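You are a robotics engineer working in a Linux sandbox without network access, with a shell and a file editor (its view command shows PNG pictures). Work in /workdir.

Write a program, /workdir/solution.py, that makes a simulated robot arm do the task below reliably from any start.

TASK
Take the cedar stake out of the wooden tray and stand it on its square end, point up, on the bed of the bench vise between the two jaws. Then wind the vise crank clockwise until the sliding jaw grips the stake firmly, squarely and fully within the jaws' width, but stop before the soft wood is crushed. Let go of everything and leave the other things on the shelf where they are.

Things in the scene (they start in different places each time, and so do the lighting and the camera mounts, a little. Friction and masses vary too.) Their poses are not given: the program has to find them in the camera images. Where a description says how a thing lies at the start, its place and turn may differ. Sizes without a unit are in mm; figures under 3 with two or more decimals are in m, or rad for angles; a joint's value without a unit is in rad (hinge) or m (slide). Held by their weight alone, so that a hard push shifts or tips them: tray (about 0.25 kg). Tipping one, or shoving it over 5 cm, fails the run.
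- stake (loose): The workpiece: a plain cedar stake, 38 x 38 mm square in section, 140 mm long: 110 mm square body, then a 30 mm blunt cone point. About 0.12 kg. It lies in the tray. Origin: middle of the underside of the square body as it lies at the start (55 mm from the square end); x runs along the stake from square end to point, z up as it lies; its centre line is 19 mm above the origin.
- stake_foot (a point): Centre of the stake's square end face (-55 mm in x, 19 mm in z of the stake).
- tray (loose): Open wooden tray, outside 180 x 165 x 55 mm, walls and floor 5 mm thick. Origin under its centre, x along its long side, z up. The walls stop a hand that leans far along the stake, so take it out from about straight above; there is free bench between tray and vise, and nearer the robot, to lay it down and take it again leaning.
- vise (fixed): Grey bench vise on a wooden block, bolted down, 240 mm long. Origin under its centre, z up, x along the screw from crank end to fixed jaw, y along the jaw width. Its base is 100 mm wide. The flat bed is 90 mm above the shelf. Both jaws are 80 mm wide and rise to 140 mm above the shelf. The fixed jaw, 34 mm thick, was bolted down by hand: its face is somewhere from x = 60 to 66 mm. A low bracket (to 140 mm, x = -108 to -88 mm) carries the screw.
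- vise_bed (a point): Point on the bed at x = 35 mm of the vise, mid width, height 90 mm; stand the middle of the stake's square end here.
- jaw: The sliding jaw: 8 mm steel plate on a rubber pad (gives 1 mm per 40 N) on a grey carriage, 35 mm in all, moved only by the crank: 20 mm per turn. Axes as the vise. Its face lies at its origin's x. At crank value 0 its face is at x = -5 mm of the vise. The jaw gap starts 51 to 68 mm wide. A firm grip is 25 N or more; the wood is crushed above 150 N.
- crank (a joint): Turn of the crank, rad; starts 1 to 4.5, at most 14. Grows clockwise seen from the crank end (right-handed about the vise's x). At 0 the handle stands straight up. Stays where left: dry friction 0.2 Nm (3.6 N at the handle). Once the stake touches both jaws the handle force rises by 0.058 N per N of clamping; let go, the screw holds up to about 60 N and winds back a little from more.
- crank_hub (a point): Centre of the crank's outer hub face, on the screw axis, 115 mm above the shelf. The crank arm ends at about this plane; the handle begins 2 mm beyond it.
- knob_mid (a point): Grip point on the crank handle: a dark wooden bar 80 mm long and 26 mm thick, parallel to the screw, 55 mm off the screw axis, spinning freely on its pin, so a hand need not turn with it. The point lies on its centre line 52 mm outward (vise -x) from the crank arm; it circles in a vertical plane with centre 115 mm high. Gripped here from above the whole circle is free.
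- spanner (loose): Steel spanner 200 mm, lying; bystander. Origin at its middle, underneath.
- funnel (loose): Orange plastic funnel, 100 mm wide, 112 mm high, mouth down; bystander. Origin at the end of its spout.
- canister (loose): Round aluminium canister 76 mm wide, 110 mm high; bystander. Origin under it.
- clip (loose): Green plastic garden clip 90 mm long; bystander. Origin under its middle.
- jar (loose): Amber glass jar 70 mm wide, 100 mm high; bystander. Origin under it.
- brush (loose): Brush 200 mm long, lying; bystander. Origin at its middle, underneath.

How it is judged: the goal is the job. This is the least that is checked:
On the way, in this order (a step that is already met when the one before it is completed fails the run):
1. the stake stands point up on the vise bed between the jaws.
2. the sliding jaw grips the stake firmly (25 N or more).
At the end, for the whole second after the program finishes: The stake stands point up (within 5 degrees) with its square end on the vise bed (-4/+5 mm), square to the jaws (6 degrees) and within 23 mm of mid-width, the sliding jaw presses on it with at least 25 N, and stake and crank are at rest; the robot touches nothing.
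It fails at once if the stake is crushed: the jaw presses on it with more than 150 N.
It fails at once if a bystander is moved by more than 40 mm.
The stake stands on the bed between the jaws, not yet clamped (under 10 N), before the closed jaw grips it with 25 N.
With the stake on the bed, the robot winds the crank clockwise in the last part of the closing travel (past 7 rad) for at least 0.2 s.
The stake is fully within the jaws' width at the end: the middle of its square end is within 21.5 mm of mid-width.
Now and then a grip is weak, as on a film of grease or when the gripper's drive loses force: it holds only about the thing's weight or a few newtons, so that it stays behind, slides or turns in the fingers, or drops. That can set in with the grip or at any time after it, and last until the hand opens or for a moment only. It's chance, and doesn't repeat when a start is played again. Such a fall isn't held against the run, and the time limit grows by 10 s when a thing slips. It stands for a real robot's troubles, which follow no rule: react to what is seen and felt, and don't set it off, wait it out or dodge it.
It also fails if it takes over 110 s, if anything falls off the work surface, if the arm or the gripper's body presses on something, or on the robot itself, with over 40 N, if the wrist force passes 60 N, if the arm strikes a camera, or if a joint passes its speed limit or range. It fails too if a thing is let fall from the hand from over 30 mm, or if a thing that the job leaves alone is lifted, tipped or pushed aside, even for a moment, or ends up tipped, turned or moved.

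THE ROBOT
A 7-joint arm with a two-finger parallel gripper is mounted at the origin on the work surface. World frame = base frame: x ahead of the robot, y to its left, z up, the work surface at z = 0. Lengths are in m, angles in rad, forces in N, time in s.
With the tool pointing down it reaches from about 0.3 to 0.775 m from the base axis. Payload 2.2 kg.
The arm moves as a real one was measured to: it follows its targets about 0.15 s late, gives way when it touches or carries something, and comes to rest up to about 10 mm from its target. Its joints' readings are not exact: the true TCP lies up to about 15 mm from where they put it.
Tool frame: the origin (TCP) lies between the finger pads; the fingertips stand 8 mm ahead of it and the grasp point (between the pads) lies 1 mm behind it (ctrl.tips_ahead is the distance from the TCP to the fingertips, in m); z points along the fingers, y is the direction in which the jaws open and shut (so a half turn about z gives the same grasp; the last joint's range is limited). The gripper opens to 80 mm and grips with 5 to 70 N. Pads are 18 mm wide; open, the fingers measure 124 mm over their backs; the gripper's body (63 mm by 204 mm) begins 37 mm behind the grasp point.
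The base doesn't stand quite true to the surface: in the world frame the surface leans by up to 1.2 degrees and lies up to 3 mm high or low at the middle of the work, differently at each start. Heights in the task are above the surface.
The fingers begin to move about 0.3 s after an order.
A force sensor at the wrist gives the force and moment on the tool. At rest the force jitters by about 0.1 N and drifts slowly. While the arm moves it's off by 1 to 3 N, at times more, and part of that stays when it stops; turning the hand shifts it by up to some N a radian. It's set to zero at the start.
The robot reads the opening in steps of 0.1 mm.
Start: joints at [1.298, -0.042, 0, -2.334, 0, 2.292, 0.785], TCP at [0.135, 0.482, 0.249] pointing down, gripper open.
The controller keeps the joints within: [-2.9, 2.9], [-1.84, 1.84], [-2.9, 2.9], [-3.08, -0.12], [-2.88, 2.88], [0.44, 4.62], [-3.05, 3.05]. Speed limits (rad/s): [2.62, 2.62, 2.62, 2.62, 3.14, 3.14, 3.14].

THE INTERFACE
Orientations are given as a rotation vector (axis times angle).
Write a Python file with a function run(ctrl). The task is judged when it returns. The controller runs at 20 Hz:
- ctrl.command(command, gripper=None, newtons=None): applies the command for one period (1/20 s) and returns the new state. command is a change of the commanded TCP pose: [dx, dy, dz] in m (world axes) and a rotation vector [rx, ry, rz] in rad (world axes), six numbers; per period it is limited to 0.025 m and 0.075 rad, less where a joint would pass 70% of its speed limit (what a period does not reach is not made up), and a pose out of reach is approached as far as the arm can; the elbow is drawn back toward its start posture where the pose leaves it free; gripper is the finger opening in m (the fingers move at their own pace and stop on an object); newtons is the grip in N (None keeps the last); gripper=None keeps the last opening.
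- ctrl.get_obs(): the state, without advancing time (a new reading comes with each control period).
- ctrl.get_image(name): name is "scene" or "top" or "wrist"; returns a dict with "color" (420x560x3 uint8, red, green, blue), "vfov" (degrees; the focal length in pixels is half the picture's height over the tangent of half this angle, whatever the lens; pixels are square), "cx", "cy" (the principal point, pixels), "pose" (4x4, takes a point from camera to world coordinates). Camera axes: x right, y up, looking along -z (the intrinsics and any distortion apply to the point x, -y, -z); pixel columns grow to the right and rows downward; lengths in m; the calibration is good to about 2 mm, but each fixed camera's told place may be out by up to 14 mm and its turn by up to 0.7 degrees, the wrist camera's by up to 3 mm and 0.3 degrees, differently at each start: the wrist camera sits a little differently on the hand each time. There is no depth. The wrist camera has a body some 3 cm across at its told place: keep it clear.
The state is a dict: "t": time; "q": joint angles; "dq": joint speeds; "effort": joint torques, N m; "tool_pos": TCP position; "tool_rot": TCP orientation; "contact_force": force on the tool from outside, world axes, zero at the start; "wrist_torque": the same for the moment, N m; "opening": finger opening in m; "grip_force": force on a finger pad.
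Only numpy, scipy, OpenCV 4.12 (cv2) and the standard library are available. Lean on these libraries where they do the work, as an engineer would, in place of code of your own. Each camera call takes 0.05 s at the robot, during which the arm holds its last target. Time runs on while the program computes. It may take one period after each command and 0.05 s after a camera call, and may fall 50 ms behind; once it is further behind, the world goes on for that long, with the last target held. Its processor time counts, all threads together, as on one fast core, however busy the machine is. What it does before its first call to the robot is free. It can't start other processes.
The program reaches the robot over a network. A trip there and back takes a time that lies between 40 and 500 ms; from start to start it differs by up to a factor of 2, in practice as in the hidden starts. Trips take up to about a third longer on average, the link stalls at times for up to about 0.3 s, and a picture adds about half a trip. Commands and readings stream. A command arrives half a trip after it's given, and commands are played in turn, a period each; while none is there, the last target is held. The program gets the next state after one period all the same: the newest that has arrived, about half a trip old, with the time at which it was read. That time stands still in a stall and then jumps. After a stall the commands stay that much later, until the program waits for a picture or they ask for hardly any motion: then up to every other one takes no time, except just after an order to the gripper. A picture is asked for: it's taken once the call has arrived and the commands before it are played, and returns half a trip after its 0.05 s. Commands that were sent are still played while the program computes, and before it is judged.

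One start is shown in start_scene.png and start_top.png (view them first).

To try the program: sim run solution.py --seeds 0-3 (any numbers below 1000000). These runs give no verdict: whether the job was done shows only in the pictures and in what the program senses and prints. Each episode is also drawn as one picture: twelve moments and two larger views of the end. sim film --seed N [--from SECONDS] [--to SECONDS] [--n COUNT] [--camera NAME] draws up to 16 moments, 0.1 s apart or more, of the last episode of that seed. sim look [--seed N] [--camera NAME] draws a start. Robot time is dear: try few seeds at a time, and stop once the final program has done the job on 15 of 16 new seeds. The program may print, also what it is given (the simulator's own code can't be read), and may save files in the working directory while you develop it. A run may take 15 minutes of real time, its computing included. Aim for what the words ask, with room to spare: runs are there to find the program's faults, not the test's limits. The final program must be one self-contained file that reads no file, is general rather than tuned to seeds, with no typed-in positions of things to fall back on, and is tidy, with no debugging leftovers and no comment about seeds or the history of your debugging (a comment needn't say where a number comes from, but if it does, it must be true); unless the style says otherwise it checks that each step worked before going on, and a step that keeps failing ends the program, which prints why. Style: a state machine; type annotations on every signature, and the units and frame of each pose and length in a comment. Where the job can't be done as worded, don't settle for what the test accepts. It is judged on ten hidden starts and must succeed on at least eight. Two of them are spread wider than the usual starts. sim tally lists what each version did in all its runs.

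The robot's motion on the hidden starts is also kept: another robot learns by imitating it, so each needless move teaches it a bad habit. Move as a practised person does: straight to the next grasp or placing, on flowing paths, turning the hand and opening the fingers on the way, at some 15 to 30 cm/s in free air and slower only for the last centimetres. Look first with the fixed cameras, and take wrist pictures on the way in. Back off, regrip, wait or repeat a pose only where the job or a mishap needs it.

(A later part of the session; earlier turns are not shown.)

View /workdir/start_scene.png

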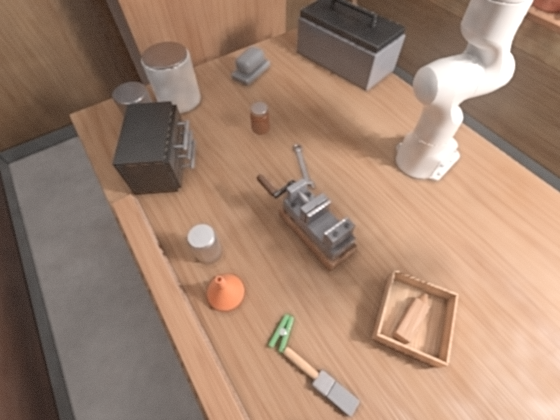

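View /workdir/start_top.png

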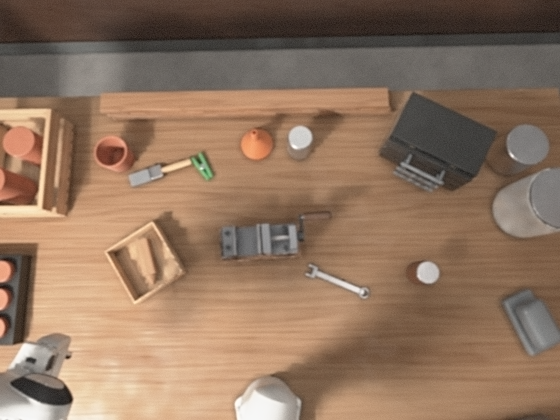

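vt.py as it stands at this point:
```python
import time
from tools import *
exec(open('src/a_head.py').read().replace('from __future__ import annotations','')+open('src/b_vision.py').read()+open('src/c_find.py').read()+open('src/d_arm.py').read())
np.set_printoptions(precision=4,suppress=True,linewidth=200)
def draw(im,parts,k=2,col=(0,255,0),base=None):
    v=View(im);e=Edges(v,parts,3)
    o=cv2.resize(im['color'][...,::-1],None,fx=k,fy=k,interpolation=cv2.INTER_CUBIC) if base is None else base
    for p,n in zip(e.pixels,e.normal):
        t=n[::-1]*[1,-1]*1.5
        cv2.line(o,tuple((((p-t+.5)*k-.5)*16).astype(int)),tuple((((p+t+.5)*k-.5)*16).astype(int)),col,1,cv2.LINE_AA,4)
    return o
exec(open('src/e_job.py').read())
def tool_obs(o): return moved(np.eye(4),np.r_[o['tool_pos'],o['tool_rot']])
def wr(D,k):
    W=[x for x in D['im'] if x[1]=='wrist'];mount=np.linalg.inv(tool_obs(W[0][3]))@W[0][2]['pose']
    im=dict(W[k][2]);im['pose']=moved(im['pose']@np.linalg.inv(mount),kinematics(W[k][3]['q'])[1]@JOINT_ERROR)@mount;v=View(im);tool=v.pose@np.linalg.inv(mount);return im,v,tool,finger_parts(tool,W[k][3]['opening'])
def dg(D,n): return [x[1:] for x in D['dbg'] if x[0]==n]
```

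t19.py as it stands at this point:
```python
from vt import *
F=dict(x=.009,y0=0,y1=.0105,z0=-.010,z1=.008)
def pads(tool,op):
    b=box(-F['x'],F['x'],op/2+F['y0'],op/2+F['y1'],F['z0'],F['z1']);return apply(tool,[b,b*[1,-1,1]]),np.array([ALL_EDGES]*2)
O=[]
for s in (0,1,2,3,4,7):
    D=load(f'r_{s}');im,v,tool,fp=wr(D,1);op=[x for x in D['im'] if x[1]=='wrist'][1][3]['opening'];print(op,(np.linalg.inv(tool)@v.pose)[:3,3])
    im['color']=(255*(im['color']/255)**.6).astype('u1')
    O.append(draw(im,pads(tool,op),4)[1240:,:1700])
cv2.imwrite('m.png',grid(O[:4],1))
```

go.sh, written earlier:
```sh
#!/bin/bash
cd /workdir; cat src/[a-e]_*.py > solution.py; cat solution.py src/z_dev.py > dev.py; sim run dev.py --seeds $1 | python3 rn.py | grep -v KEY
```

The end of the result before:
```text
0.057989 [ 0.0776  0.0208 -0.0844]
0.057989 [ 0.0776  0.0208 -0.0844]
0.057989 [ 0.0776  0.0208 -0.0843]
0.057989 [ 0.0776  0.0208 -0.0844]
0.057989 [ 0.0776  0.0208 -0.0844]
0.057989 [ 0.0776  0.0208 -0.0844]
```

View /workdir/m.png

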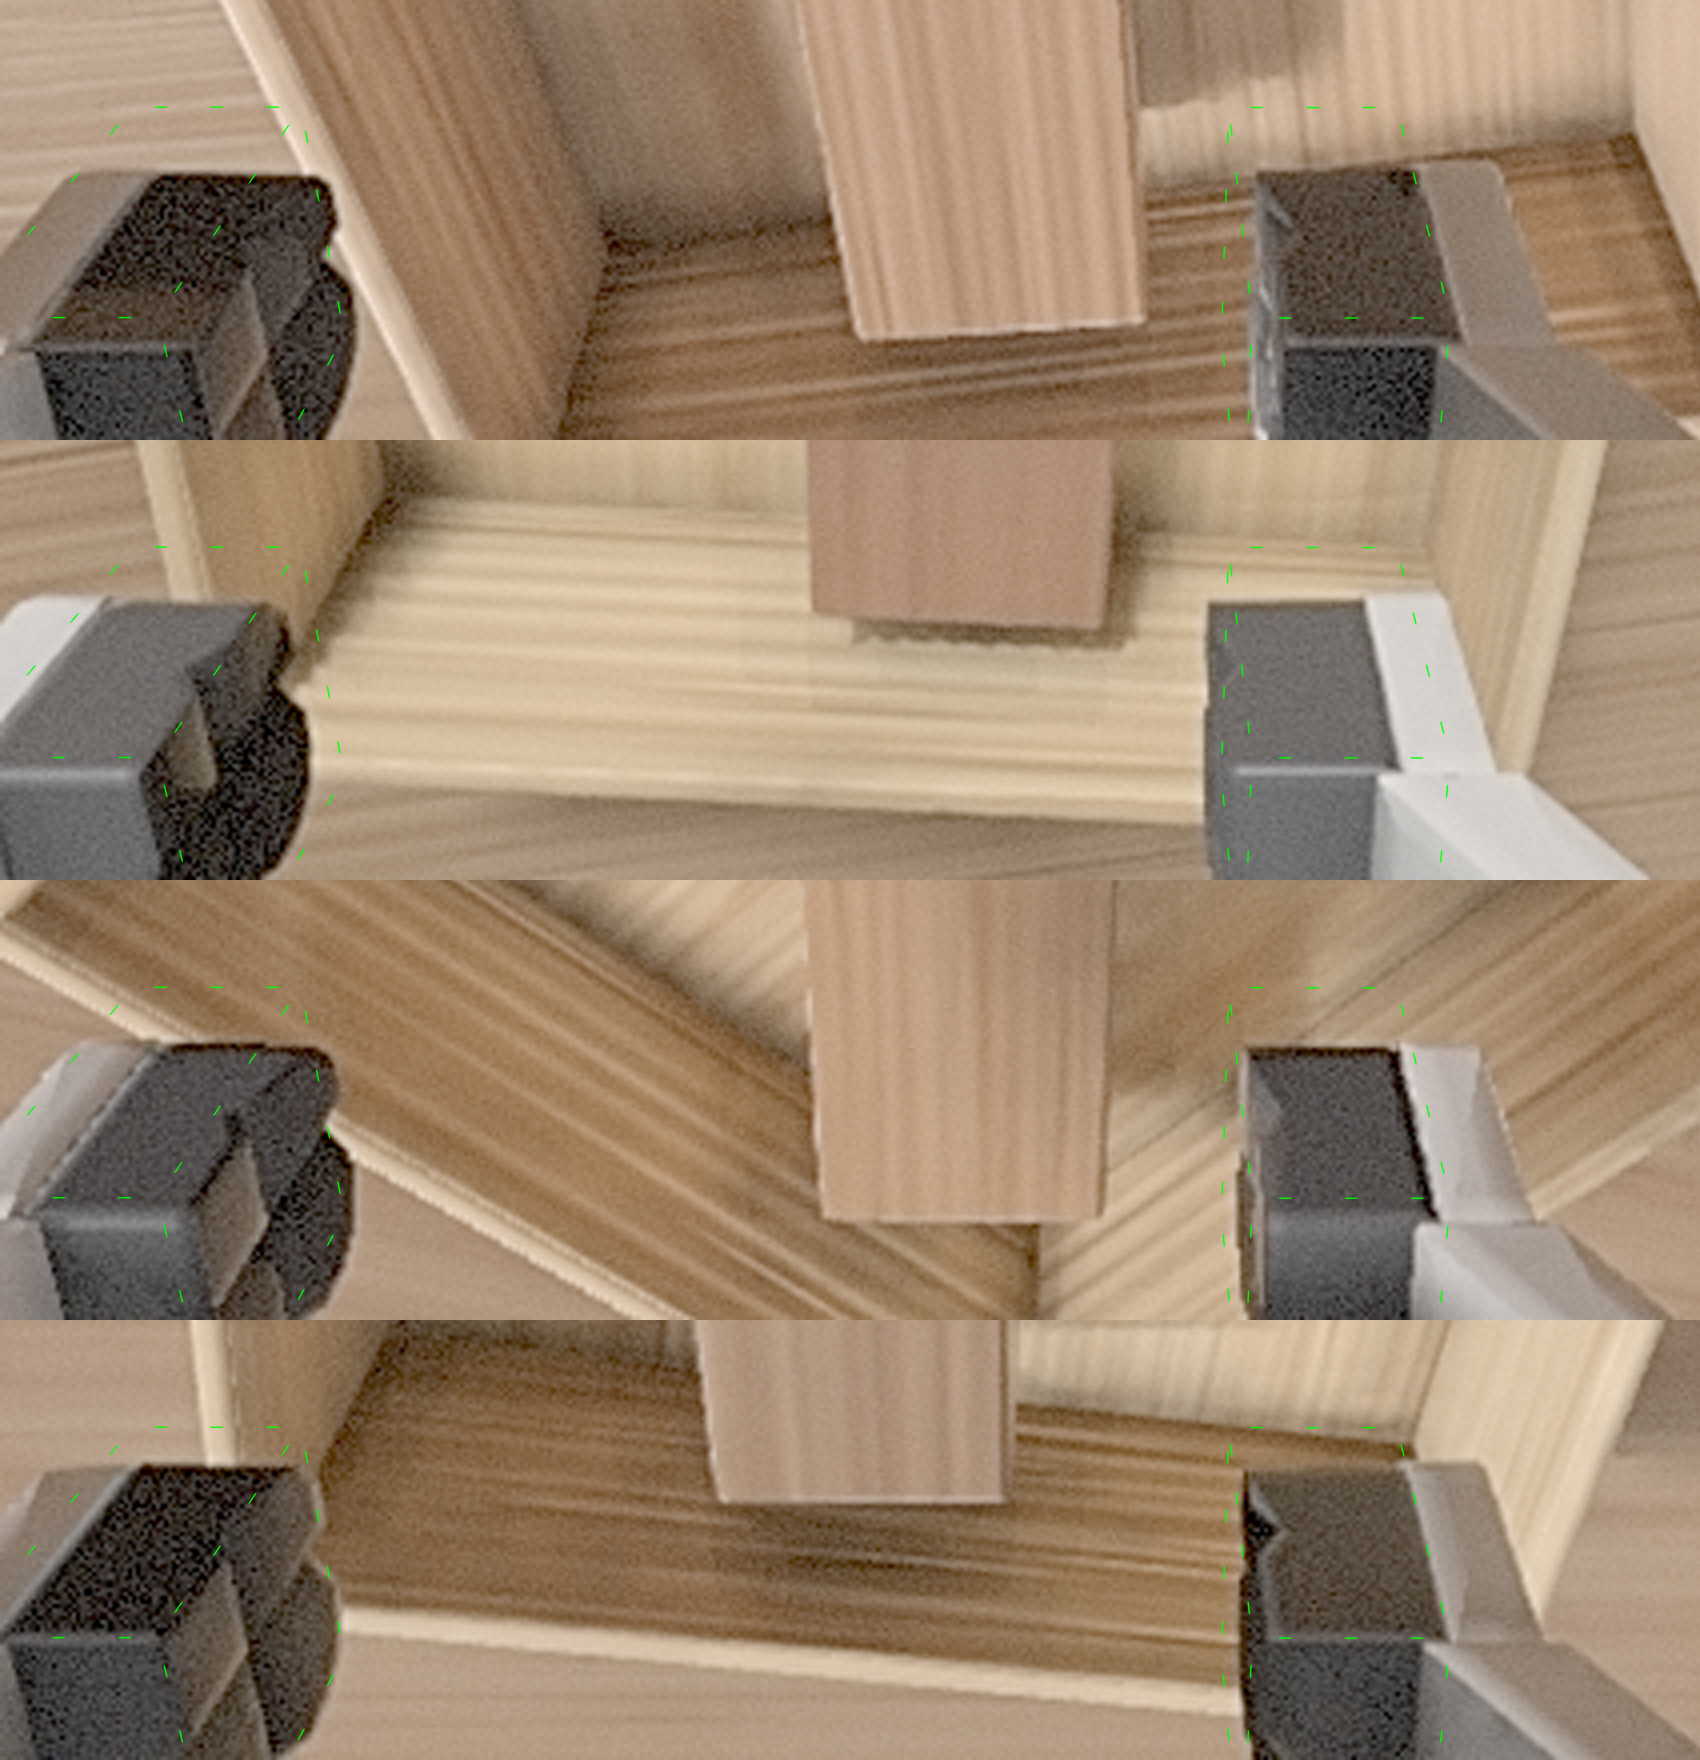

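```bash
cd /workdir; cat > t19.py <<'E'
from vt import *
def pads(op,f):
    b=box(-.008,f[0],op/2+.001,op/2+f[1],f[2],.008);b[[5,7],0]=f[3];b[[3,7],1]+=f[4]
    E=np.array([(i,j) in ((4,6),(5,7),(6,7),(2,6)) for i,j in EDGE_ENDS])
    return np.array([b,b*[1,-1,1]]),np.array([E,E])
S=(0,1,2,3,4,5,6,7,22,24,25);X=[]
for s in S:
    D=load(f'r_{s}');im,v,tool,fp=wr(D,1);X.append((im,v,tool,[x for x in D['im'] if x[1]=='wrist'][1][3]['opening']))
def M(tool,op,f=None):
    def m(p,e):
        c,u=pads(op,p[3:] if f is None else f);return apply(tool,c+p[:3]),u
    return m
f=np.array([.0085,.0105,-.0095,.004,0])
for it in range(4):
    R=[fit(v,M(t,op),np.r_[0,0,0,f],[.002,.002,.002]+[0]*5) for im,v,t,op in X]
    R2=[refine(v,M(t,op),r.p,np.r_[0,0,0,f],np.r_[[.002]*3,[.001]*5]) for (im,v,t,op),r in zip(X,R)]
    f=np.median([r.p[3:] for r in R2],0);print(f*1e3)
for s,r in zip(S,R):print(s,r.p[:3]*1e3,r.score)
print(np.mean([r.p[:3] for r in R],0)*1e3)
O=[]
for (im,v,t,op),r in list(zip(X,R))[:8]:
    im['color']=(255*(im['color']/255)**.6).astype('u1');O.append(draw(im,M(t,op)(r.p,v.eye),3)[960:,:1200])
cv2.imwrite('m.png',grid(O,2))
E
python3 t19.py
```

View /workdir/m.png

```text
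[ 8.3464 10.037  -9.4937  4.4185  0.6415]
[ 8.0131  9.9369 -9.5115  4.8951  0.7857]
[ 7.9187  9.7008 -9.1839  5.139   1.0632]
[ 7.7487  9.6257 -8.7577  5.4469  0.9737]
0 [-1.434   1.7102  0.3972] 0.37092018127441406
1 [-0.0982 -1.8077 -0.248 ] 0.4190310537815094
2 [-2.3062  0.6873  2.0539] 0.39520063996315
3 [0.7046 0.6588 0.0247] 0.32246410846710205
4 [0.2519 0.6549 3.9762] 0.30287739634513855
5 [2.975  0.9131 1.7836] 0.3759428858757019
6 [ 1.1361  1.368  -1.6109] 0.30848661065101624
7 [ 0.8414 -0.6523  0.0747] 0.3938984274864197
22 [-0.4286  0.5986  1.4846] 0.29972824454307556
24 [ 2.2603 -1.7835  2.8593] 0.3749220371246338
25 [-1.1307 -1.4316  0.7732] 0.3956184387207031
[0.252  0.0833 1.0517]
```

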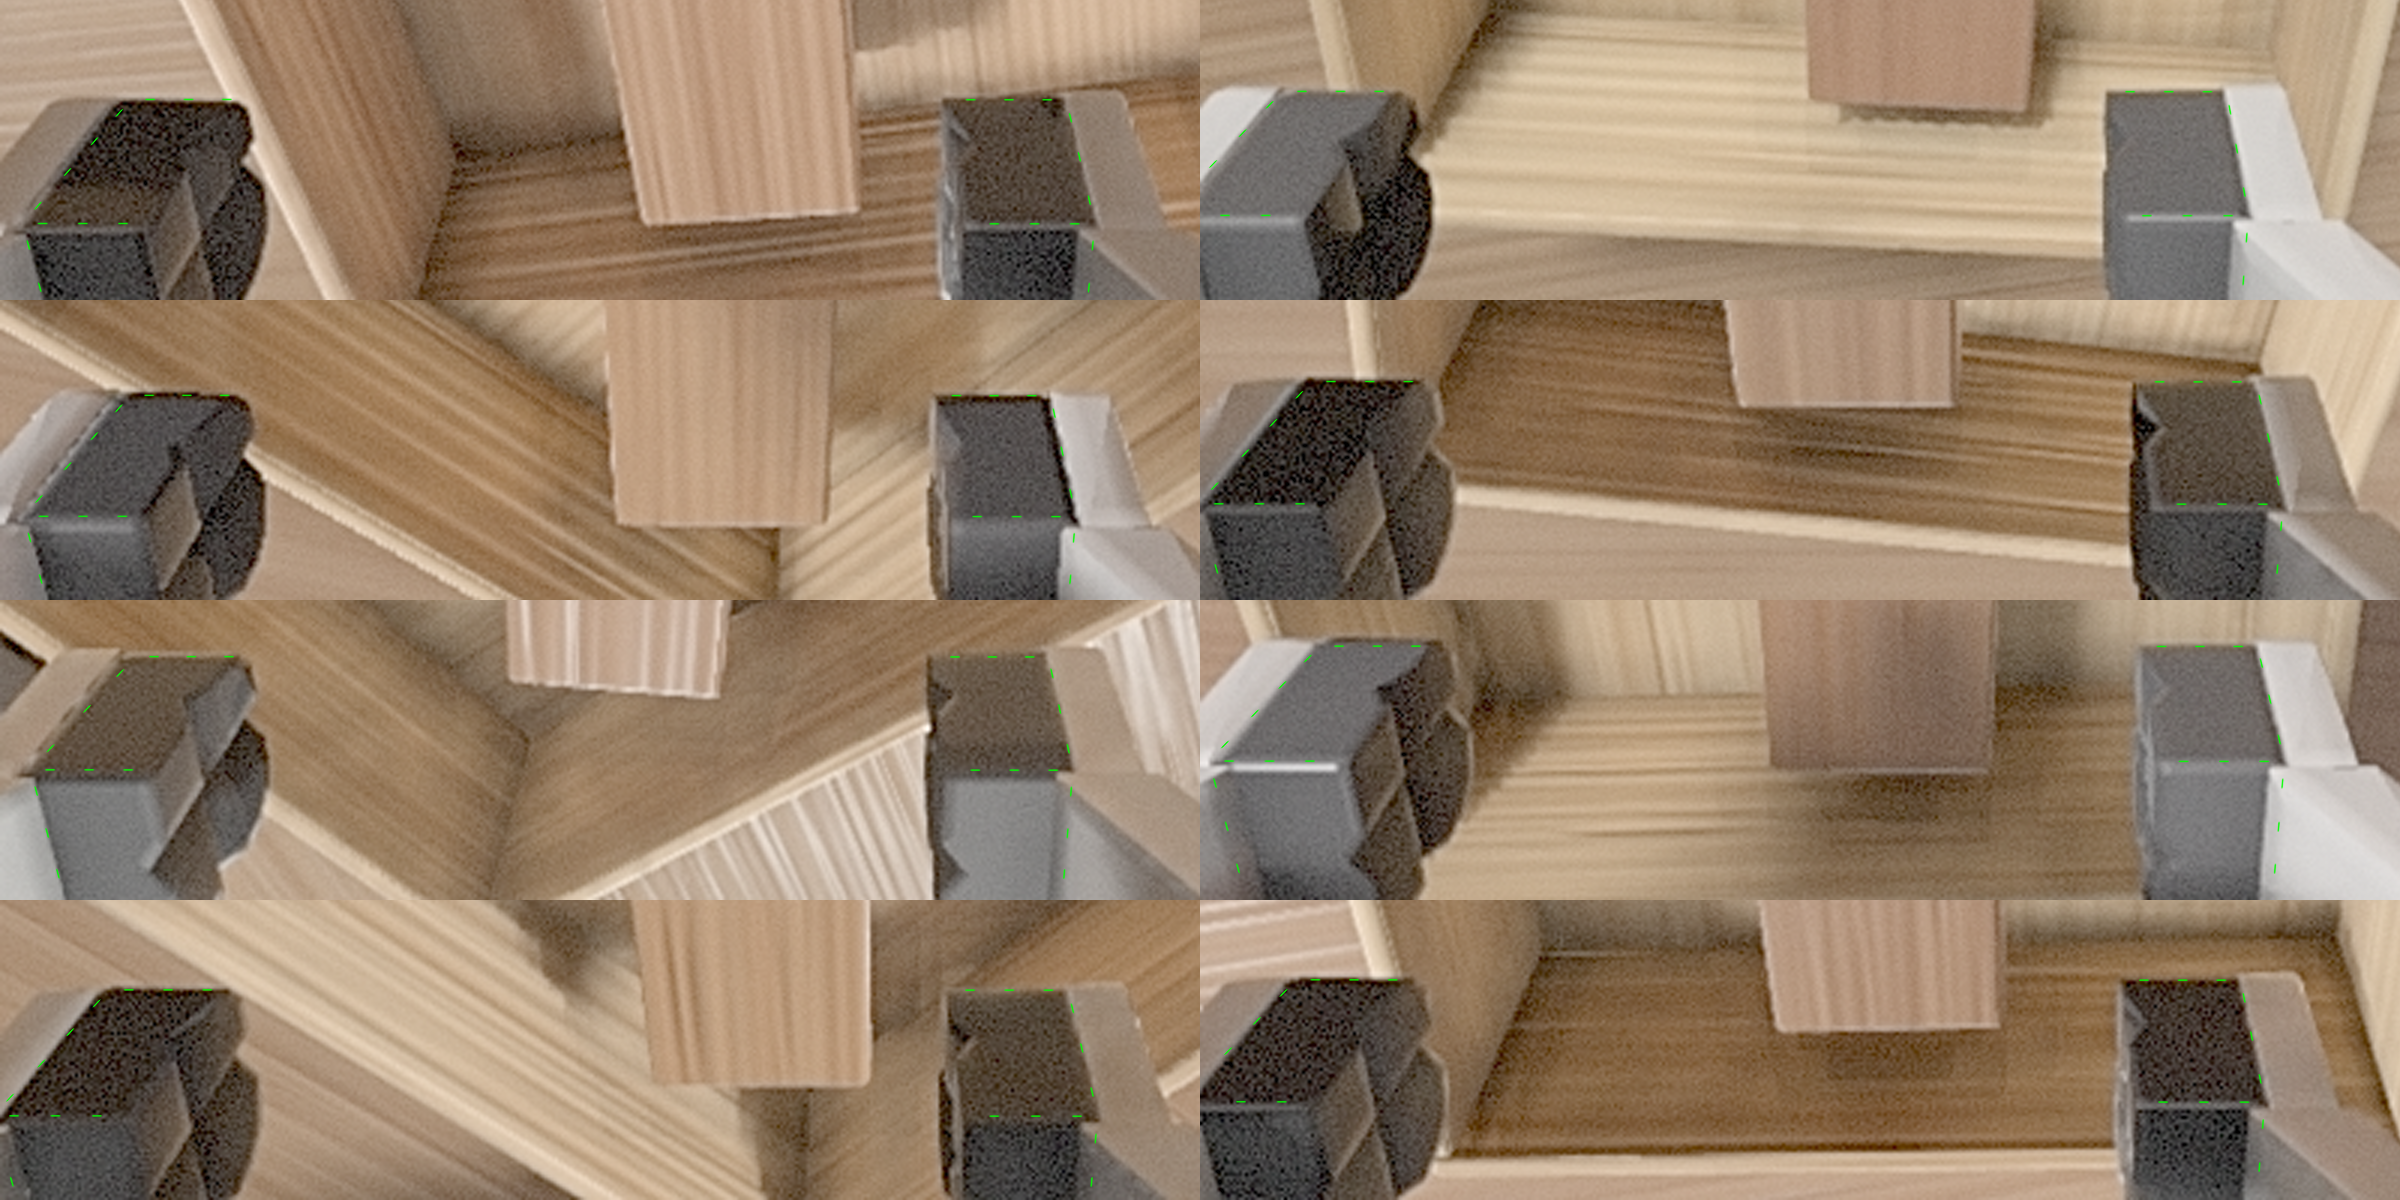

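```bash
cd /workdir && cat go.sh && wc -l src/* && cat src/a_head.py src/b_vision.py
```

```bash
cd /workdir && cat src/c_find.py src/d_arm.py
```

```bash
cd /workdir && cat src/e_job.py
```

```bash
cd /workdir && cat src/z_dev.py tools.py vt.py sh.py t16.py t19.py wf.py; sim tally
```

```text
#!/bin/bash
cd /workdir; cat src/[a-e]_*.py > solution.py; cat solution.py src/z_dev.py > dev.py; sim run dev.py --seeds $1 | python3 rn.py | grep -v KEY
   87 src/a_head.py
  305 src/b_vision.py
  138 src/c_find.py
  243 src/d_arm.py
  480 src/e_job.py
   23 src/z_dev.py
 1276 total
"""Stand the cedar stake in the bench vise and clamp it.

Units are metres, radians, newtons and seconds unless a comment says otherwise.
Frames: "world" is the robot base; "tool" is the TCP (z along the fingers, x toward the wrist
camera); "vise", "tray" and "stake" are as the task gives them, except that the stake frame has
its origin on the centre line. A pose is a 4x4 matrix from the thing's frame to the world unless
a comment names other frames.
"""
from __future__ import annotations

from dataclasses import dataclass
from enum import Enum, auto
from typing import Any, Callable, Sequence

import cv2
import numpy as np
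from scipy.interpolate import PchipInterpolator
from scipy.ndimage import gaussian_filter1d, maximum_filter1d

cv2.setNumThreads(1)
Array = np.ndarray

# Stake, in m along its own x axis.
STAKE_SIDE, TIP_RADIUS = 0.038, 0.005
STAKE_FOOT, STAKE_SHOULDER, STAKE_TIP = -0.055, 0.055, 0.085
# Tray: outer half sizes, wall height and thickness, m.
TRAY_HALF = np.array([0.090, 0.0825])
TRAY_HEIGHT, TRAY_WALL = 0.055, 0.005
# Vise, in m in the vise frame.
BED_X, BED_Z, JAW_TOP, JAW_HALF_WIDTH = 0.035, 0.090, 0.140, 0.040
JAW_AT_ZERO = -0.005
SCREW_Z, CRANK_RADIUS, HUB_X = 0.115, 0.055, -0.126
KNOB_X, KNOB_THICKNESS = HUB_X - 0.052, 0.026
LEAD = 0.020 / (2 * np.pi)  # jaw travel per crank turn, m/rad


# ---------------------------------------------------------------------------------------------
# Geometry
# ---------------------------------------------------------------------------------------------

def pose_of(p: Sequence[float]) -> Array:
    """Pose from x, y, z (m), yaw, pitch, roll: turned about z, the new x (roll), the new y."""
    (cz, cy, cx), (sz, sy, sx) = np.cos(p[3:6]), np.sin(p[3:6])
    return np.array([[cz * cy - sz * sx * sy, -sz * cx, cz * sy + sz * sx * cy, p[0]],
                     [sz * cy + cz * sx * sy, cz * cx, sz * sy - cz * sx * cy, p[1]],
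                     [-cx * sy, sx, cx * cy, p[2]],
                     [0.0, 0.0, 0.0, 1.0]])


def params_of(pose: Array, near_yaw: float = 0.0) -> Array:
    """Inverse of pose_of, with the yaw taken within half a turn of near_yaw."""
    yaw = near_yaw + wrap(np.arctan2(-pose[0, 1], pose[1, 1]) - near_yaw)
    return np.r_[pose[:3, 3], yaw, np.arctan2(-pose[2, 0], pose[2, 2]), np.arcsin(pose[2, 1])]


def difference(a: Array, b: Array) -> Array:
    """Move (m) and rotation vector, in world axes, that take pose b to pose a."""
    return np.r_[a[:3, 3] - b[:3, 3], cv2.Rodrigues(a[:3, :3] @ b[:3, :3].T)[0].ravel()]


def moved(pose: Array, change: Array) -> Array:
    """A pose after a move (m) and a rotation vector, in world axes."""
    result = pose.copy()
    result[:3, :3] = cv2.Rodrigues(change[3:])[0] @ pose[:3, :3]
    result[:3, 3] += change[:3]
    return result


def shift(x: float, y: float, z: float) -> Array:
    """Pure translation, m."""
    return pose_of([x, y, z, 0.0, 0.0, 0.0])


def apply(pose: Array, points: Any) -> Array:
    """Take points (m) from a pose's own frame to its parent frame."""
    return np.asarray(points) @ pose[:3, :3].T + pose[:3, 3]


def wrap(angle: float) -> float:
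    """The same angle within +-pi."""
    return (angle + np.pi) % (2 * np.pi) - np.pi


def knob_point(crank: float, x: float = KNOB_X) -> Array:
    """Point on the handle's centre line, m, vise frame."""
    return np.array([x, -CRANK_RADIUS * np.sin(crank), SCREW_Z + CRANK_RADIUS * np.cos(crank)])


# ---------------------------------------------------------------------------------------------
# Models: every part is a convex solid with eight corners, of which some edges are looked for
# ---------------------------------------------------------------------------------------------

CORNER_BITS = np.array([[i >> 2 & 1, i >> 1 & 1, i & 1] for i in range(8)])
EDGE_ENDS = np.array([(i, i | bit) for bit in (4, 2, 1) for i in range(8) if not i & bit])
FACE_CORNERS = np.array([[0, 1, 2], [4, 5, 6], [0, 1, 4], [2, 3, 6], [0, 2, 4], [1, 3, 5]])
ALL_EDGES, NO_EDGES = np.ones(12, bool), np.zeros(12, bool)
X_EDGES, Z_EDGES = np.arange(12) < 4, np.arange(12) >= 8
TOP_EDGES = CORNER_BITS[EDGE_ENDS, 2].all(axis=1)
FAR_EDGES = CORNER_BITS[EDGE_ENDS, 0].any(axis=1)

Parts = tuple[Array, Array]              # corners (n, 8, 3) in m, world; use of each edge (n, 12)
CEDAR, HANDLE = 2, 3  # use of an edge: 0 none, 1 plain, or on one of the two reddish things
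Model = Callable[[Array, Array], Parts]  # parameters and camera position (m, world) to parts


def box(x0: float, x1: float, y0: float, y1: float, z0: float, z1: float) -> Array:
    """Corners of an axis-aligned box, m."""
    return np.where(CORNER_BITS, [x1, y1, z1], [x0, y0, z0])


def rod(x0: float, x1: float, y: float, z: float, radius: float, eye: Array) -> Array:
    """A round bar along x, as the flat strip that has its outline when seen from the eye (m)."""
    corners = box(x0, x1, -radius, radius, -1e-4, 1e-4)
    return apply(pose_of([0.0, y, z, 0.0, 0.0, np.arctan2(y - eye[1], eye[2] - z)]), corners)


def join(*groups: Parts) -> Parts:
    """Several groups of parts as one."""
    return np.concatenate([g[0] for g in groups]), np.concatenate([g[1] for g in groups])


def blank(parts: Parts) -> Parts:
    """The same parts as mere obstacles to the view."""
    return parts[0], np.zeros_like(parts[1])


def stake_parts(pose: Array, eye: Array) -> Parts:
    """The stake at a pose: its square body, the outline of its cone and the rim of its tip."""
    half = G['h']  # the corners are slightly rounded
    body = box(STAKE_FOOT, STAKE_SHOULDER, -half, half, -half, half)
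    eye = (eye - pose[:3, 3]) @ pose[:3, :3]
    slope = (G['r1'] - G['r0']) / (G['t'] - STAKE_SHOULDER)
    toward = np.clip((G['r0'] + slope * (eye[0] - STAKE_SHOULDER)) / np.hypot(*eye[1:]), -0.9, 0.9)
    across = np.sqrt(1 - toward ** 2)
    cone = box(STAKE_SHOULDER, G['t'], -across, across, toward - 0.01, toward + 0.01)
    cone[:, 1:] *= np.repeat([G['r0'], G['r1']], 4)[:, None]
    tip = box(G['t'] - 2e-4, G['t'], -0.002, 0.002, -0.96 * G['r1'], 0.96 * G['r1'])
    facing = pose_of([0.0, 0.0, 0.0, 0.0, 0.0, np.arctan2(-eye[1], eye[2])])
    uses = [ALL_EDGES, X_EDGES & TOP_EDGES, FAR_EDGES & ~X_EDGES & ~Z_EDGES]
    return apply(pose, [body, *apply(facing, [cone, tip])]), CEDAR * np.array(uses)
G=dict(h=.0187,r0=.0185,r1=.005,t=.085)

def tray_parts(pose: Array) -> Parts:
    """The tray's four walls at a pose."""
    (a, b), t, h = TRAY_HALF, TRAY_WALL, TRAY_HEIGHT
    walls = [box(-a, a, -b, t - b, t, h), box(-a, a, b - t, b, t, h),
             box(-a, t - a, -b, b, t, h), box(a - t, a, -b, b, t, h)]
    along_x, along_y = X_EDGES & TOP_EDGES, ~X_EDGES & TOP_EDGES
    return apply(pose, walls), np.array([along_x, along_x, along_y, along_y])


def body_parts(p: Array, eye: Array) -> Parts:
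    """The vise without its crank. p: its pose (6), crank (rad), fixed jaw face x (m, vise)."""
    pose = pose_of(p)
    eye = (eye - pose[:3, 3]) @ pose[:3, :3]
    jaw, fixed, w = JAW_AT_ZERO + LEAD * p[6], p[7], JAW_HALF_WIDTH
    upper = TOP_EDGES | Z_EDGES
    parts = [
        (box(-0.110, 0.115, -0.0415, 0.0415, 0.070, BED_Z), TOP_EDGES & X_EDGES),
        (box(fixed, fixed + 0.005, -w, w, BED_Z, JAW_TOP), upper),
        (box(fixed + 0.005, fixed + 0.0335, -w, w, BED_Z, JAW_TOP), upper & FAR_EDGES),
        (box(jaw - 0.008, jaw, -w, w, BED_Z, JAW_TOP), upper),
        (box(jaw - 0.034, jaw - 0.013, -w, w, BED_Z, JAW_TOP), upper),
        (box(-0.1075, -0.088, -0.0296, 0.0296, BED_Z, 0.1385), upper),
        (rod(-0.088, jaw - 0.035, 0.0, SCREW_Z, 0.008, eye), X_EDGES & TOP_EDGES),
    ]
    bolt, r, top = fixed + 0.0195, 0.0074, JAW_TOP + 0.003
    for y in (-0.020, 0.020):  # the round bolt heads, by four short tangents each
        parts += [(box(bolt - r, bolt + r, y - 0.0025, y + 0.0025, JAW_TOP, top), TOP_EDGES & ~X_EDGES),
                  (box(bolt - 0.0025, bolt + 0.0025, y - r, y + r, JAW_TOP, top), TOP_EDGES & X_EDGES)]
    return apply(pose, [c for c, _ in parts]), np.array([e for _, e in parts])


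def crank_parts(p: Array, eye: Array) -> Parts:
    """The crank arm and its handle; parameters as for body_parts."""
    pose = pose_of(p)
    eye = (eye - pose[:3, 3]) @ pose[:3, :3]
    _, y, z = knob_point(p[6])
    arm = apply(pose_of([0.0, 0.0, SCREW_Z, 0.0, 0.0, p[6]]),
                box(HUB_X, HUB_X + 0.0075, -0.009, 0.009, 0.012, 0.062))
    handle = rod(HUB_X - 0.075, HUB_X - 0.009, y, z, 0.0125, eye)
    return apply(pose, [arm, handle]), np.array([Z_EDGES, HANDLE * (X_EDGES & TOP_EDGES)])


def vise_parts(p: Array, eye: Array) -> Parts:
    """The whole vise; parameters as for body_parts."""
    return join(body_parts(p, eye), crank_parts(p, eye))


def finger_parts(tool: Array, opening: float) -> Parts:
    """The two fingers of a hand at a pose, as obstacles to the view."""
    finger = box(-0.011, 0.011, opening / 2 - 0.001, opening / 2 + 0.017, -0.040, 0.009)
    finger[[2, 6], 1] += 0.012
    return apply(tool, [finger, finger * [1, -1, 1]]), np.array([NO_EDGES, NO_EDGES])


# ---------------------------------------------------------------------------------------------
# Fitting models to the edges in a picture
# ---------------------------------------------------------------------------------------------

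class View:
    """A picture with its camera.

    Its channels are log brightness, log red/green, log green/blue, and a hue that shadows
    hardly change: about 0.45 for the tray and 0.57 for the stake.
    """

    def __init__(self, image: dict[str, Any]) -> None:
        self.pose: Array = np.asarray(image["pose"])  # camera to world
        self.eye: Array = self.pose[:3, 3]            # m, world
        self.height, self.width = image["color"].shape[:2]
        self.focal = self.height / 2 / np.tan(np.radians(image["vfov"]) / 2)  # pixels
        self.centre = np.array([image["cx"], image["cy"]])                    # pixels
        mix = np.float32([[0.33, 0.34, 0.33], [3.0, -3.0, 0.0], [0.0, 3.0, -3.0]])
        colour = image["color"].astype(np.float32)
        red, green, blue = cv2.split(cv2.GaussianBlur(colour, (3, 3), 0.6))
        hue = np.clip((red - green) / np.maximum(red - blue, 12), 0.3, 0.8)
        self.channels: Array = np.dstack([cv2.transform(np.log(colour + 20), mix), hue])

    def project(self, points: Array) -> Array:
        """Pixel column and row of points (m, world)."""
        local = (points - self.eye) @ self.pose[:3, :3]
        depth = np.maximum(-local[..., 2:], 1e-3)
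        return self.centre + self.focal * local[..., :2] * [1, -1] / depth

    def contains(self, pixels: Array) -> Array:
        """Which pixels lie inside the picture."""
        return ((pixels > 2) & (pixels < [self.width - 3, self.height - 3])).all(axis=-1)

    def sample(self, pixels: Array) -> Array:
        """Channel values on a two-dimensional array of pixels."""
        return cv2.remap(self.channels, pixels.astype(np.float32), None, cv2.INTER_LINEAR,
                         borderMode=cv2.BORDER_REPLICATE)


def hidden(points: Array, corners: Array, eye: Array) -> Array:
    """Which points have one of the solids between them and the eye (all m, world)."""
    a, b, c = np.moveaxis(corners[:, FACE_CORNERS], 2, 0)
    normals = np.cross(b - a, c - a)
    normals /= np.linalg.norm(normals, axis=-1, keepdims=True)
    normals *= np.sign(((a - corners.mean(axis=1, keepdims=True)) * normals).sum(-1))[..., None]
    room = ((a - eye) * normals).sum(-1) - 5e-5
    rate = np.einsum("nk,pfk->npf", points - eye, normals) + 1e-12
    crossing = room / rate
    enters = np.where(rate < 0, crossing, 0.0).max(axis=-1)
    leaves = np.where(rate > 0, crossing, 1.0).min(axis=-1)
    return (enters < np.minimum(leaves, 1.0)).any(axis=-1)


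class Edges:
    """A model's visible edges cut into short pieces, with the edge strength across each."""

    def __init__(self, view: View, parts: Parts, reach: int) -> None:
        corners, used = parts
        part, edge = np.nonzero(used)
        ends = part[:, None] * 8 + EDGE_ENDS[edge]
        flat = corners.reshape(-1, 3)
        span = np.diff(view.project(flat[ends]), axis=1)[:, 0]
        length = np.linalg.norm(span, axis=1) + 1e-9
        piece = np.clip(0.008 * view.focal / np.linalg.norm(flat.mean(0) - view.eye), 6, 16)
        count = np.minimum(length / piece + 0.7, 24).astype(int)
        index = np.repeat(np.arange(len(count)), count)
        share = (np.arange(len(index)) - (np.cumsum(count) - count)[index] + 0.5) / count[index]
        self.view, self.reach = view, reach
        self.ends, self.share = ends[index], share[:, None]
        points = self._points(corners)
        pixels = view.project(points)
        seen = view.contains(pixels) & ~hidden(points, corners, view.eye)
        self.ends, self.share, self.pixels = self.ends[seen], self.share[seen], pixels[seen]
        along = (span / length[:, None])[index[seen]]
        self.normal = along[:, ::-1] * [1, -1]
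        self.strength = np.zeros((len(along), 2 * reach + 1), np.float32)
        if len(along):
            across = self.pixels[:, None] + np.arange(-reach - 1, reach + 2)[:, None] * self.normal[:, None]
            profile = sum(view.sample(across + k * piece * along[:, None])
                          for k in (-0.4, -0.2, 0.0, 0.2, 0.4)) / 5
            steps = profile[:, 2:] - profile[:, :-2]
            step = np.linalg.norm(steps[..., :3], axis=-1)
            self.strength = step / (step + 0.25)
            for thing in (CEDAR, HANDLE):
                chosen = used[part, edge][index[seen]] == thing
                if chosen.any():
                    self._weigh_by_hue(chosen, corners[(used == thing).any(axis=1)], steps[..., 3])

    def _weigh_by_hue(self, chosen: Array, corners: Array, hue_steps: Array) -> None:
        """On a reddish thing's outline, favour edges that are redder inside, which shadows are not."""
        hull = cv2.convexHull(self.view.project(corners).reshape(-1, 2).astype(np.float32))
        for k in np.nonzero(chosen)[0]:
            ahead, behind = (cv2.pointPolygonTest(hull, tuple(self.pixels[k] + d * self.normal[k]), True)
                             for d in (2.0, -2.0))
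            if min(ahead, behind) < 0:
                step = maximum_filter1d(np.maximum(np.sign(ahead - behind) * hue_steps[k], 0.0), 5)
                self.strength[k] *= 0.5 + 1.5 * gaussian_filter1d(step / (step + 0.04), 1.0)
            else:
                self.strength[k] *= 0.6

    def _points(self, corners: Array) -> Array:
        """Middles of the pieces on a model with these corners, m, world."""
        flat = corners.reshape(-1, 3)
        return flat[self.ends[:, 0]] * (1 - self.share) + flat[self.ends[:, 1]] * self.share

    def jacobian(self, model: Model, p: Array, sigma: Array) -> Array:
        """Pixels that each piece moves across itself for one sigma of each parameter."""
        result = np.zeros((len(self.pixels), len(p)))
        for k in np.nonzero(sigma)[0]:
            moved = p.copy()
            moved[k] += 0.01 * sigma[k]
            pixels = self.view.project(self._points(model(moved, self.view.eye)[0]))
            result[:, k] = 100 * ((pixels - self.pixels) * self.normal).sum(axis=1)
        return result

    def peaks(self, expected: Array, spread: float) -> tuple[Array, Array]:
        """Offset (pixels) and strength of the likeliest edge near the expected offset."""
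        s = self.strength
        is_peak = (s[:, 1:-1] >= s[:, :-2]) & (s[:, 1:-1] > s[:, 2:])
        offsets = np.arange(1 - self.reach, self.reach)
        merit = is_peak * s[:, 1:-1] * np.exp(-0.5 * ((offsets - expected[:, None]) / spread) ** 2)
        rows, best = np.arange(len(s)), merit.argmax(axis=1)
        left, mid, right = (s[rows, best + k] for k in range(3))
        fraction = np.clip(0.5 * (left - right) / (left - 2 * mid + right - 1e-9), -0.5, 0.5)
        return offsets[best] + fraction, merit[rows, best]

    def gains(self) -> Array:
        """For each piece, how much stronger the edge is on the model's line than beside it."""
        on_line = self.strength[:, self.reach - 1:self.reach + 2].max(axis=1)
        return on_line - np.median(self.strength, axis=1)


@dataclass
class Fit:
    """Fitted parameters and the support that the picture gives them (0 to 1)."""
    p: Array
    score: float


def support(view: View, parts: Parts) -> float:
    """Support that a picture gives to parts where they stand, 0 to 1."""
    gains = Edges(view, parts, 8).gains()
    return float(gains.mean()) if len(gains) >= 4 else 0.0


def evidence(view: View, parts: Parts) -> float:
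    """Like support, but summed over the pieces: for models that show different lengths of edge."""
    return float((Edges(view, parts, 8).gains() - 0.1).sum())


def search(view: View, model: Model, start: Array, sigma: Array) -> Array:
    """Look within some 2.5 sigma of the start for the parameters that put most lines on edges."""
    edges = Edges(view, model(start, view.eye), 70)
    if len(edges.pixels) < 4:
        return start
    jacobian = edges.jacobian(model, start, sigma).astype(np.float32)
    rows = np.arange(len(jacobian)) * edges.strength.shape[1]
    size = float(np.sqrt((jacobian ** 2).sum(axis=1).mean()))  # pixels for one sigma
    rng = np.random.default_rng(0)
    trials = 1.2 * rng.standard_normal((2000, len(start)), np.float32)
    for scale in (0.25, 0.15, 0.08, 0.04):
        width = max(scale * size, 0.8)
        field = gaussian_filter1d(maximum_filter1d(edges.strength, 1 + 2 * int(0.5 * width)), 0.6 * width)
        columns = np.clip(np.einsum("tk,nk->tn", trials, jacobian) + edges.reach + 0.5, 0, 2 * edges.reach)
        merit = field.ravel()[columns.astype(np.int32) + rows].mean(axis=1)
        merit -= 0.002 * (trials[:, sigma > 0] ** 2).sum(axis=1)
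        best = trials[np.argsort(-merit)[:30]]
        trials = np.repeat(best, 25, axis=0)
        trials += 1.5 * scale * rng.standard_normal(trials.shape, np.float32)
        trials[::25] = best
    return start + best[0] * sigma


def refine(view: View, model: Model, start: Array, prior: Array, sigma: Array) -> Fit:
    """Robust least squares of the model's lines onto the nearest edges, with a Gaussian prior."""
    p = start.copy()
    for spreads in ((3.0, 3.0, 2.5, 2.0), (2.0, 1.5, 1.5, 1.2)):
        edges = Edges(view, model(p, view.eye), 10)
        if len(edges.pixels) < 4:
            return Fit(p, 0.0)
        jacobian = edges.jacobian(model, p, sigma)
        to_prior = (prior - p) / np.where(sigma > 0, sigma, np.inf)
        step = np.zeros(len(p))
        for spread in spreads:
            offset, weight = edges.peaks(jacobian @ step, spread)
            weighted = jacobian.T * weight / (1 + ((offset - jacobian @ step) / spread) ** 2)
            step = np.linalg.solve(weighted @ jacobian + np.eye(len(p)), weighted @ offset + to_prior)
        p = p + step * sigma
    return Fit(p, support(view, model(p, view.eye)))


def fit(view: View, model: Model, prior: Array, sigma: Sequence[float]) -> Fit:
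    """Search around the prior, then refine. A parameter with sigma 0 is held."""
    spread = np.asarray(sigma, float)
    return refine(view, model, search(view, model, prior, spread), prior, spread)
```

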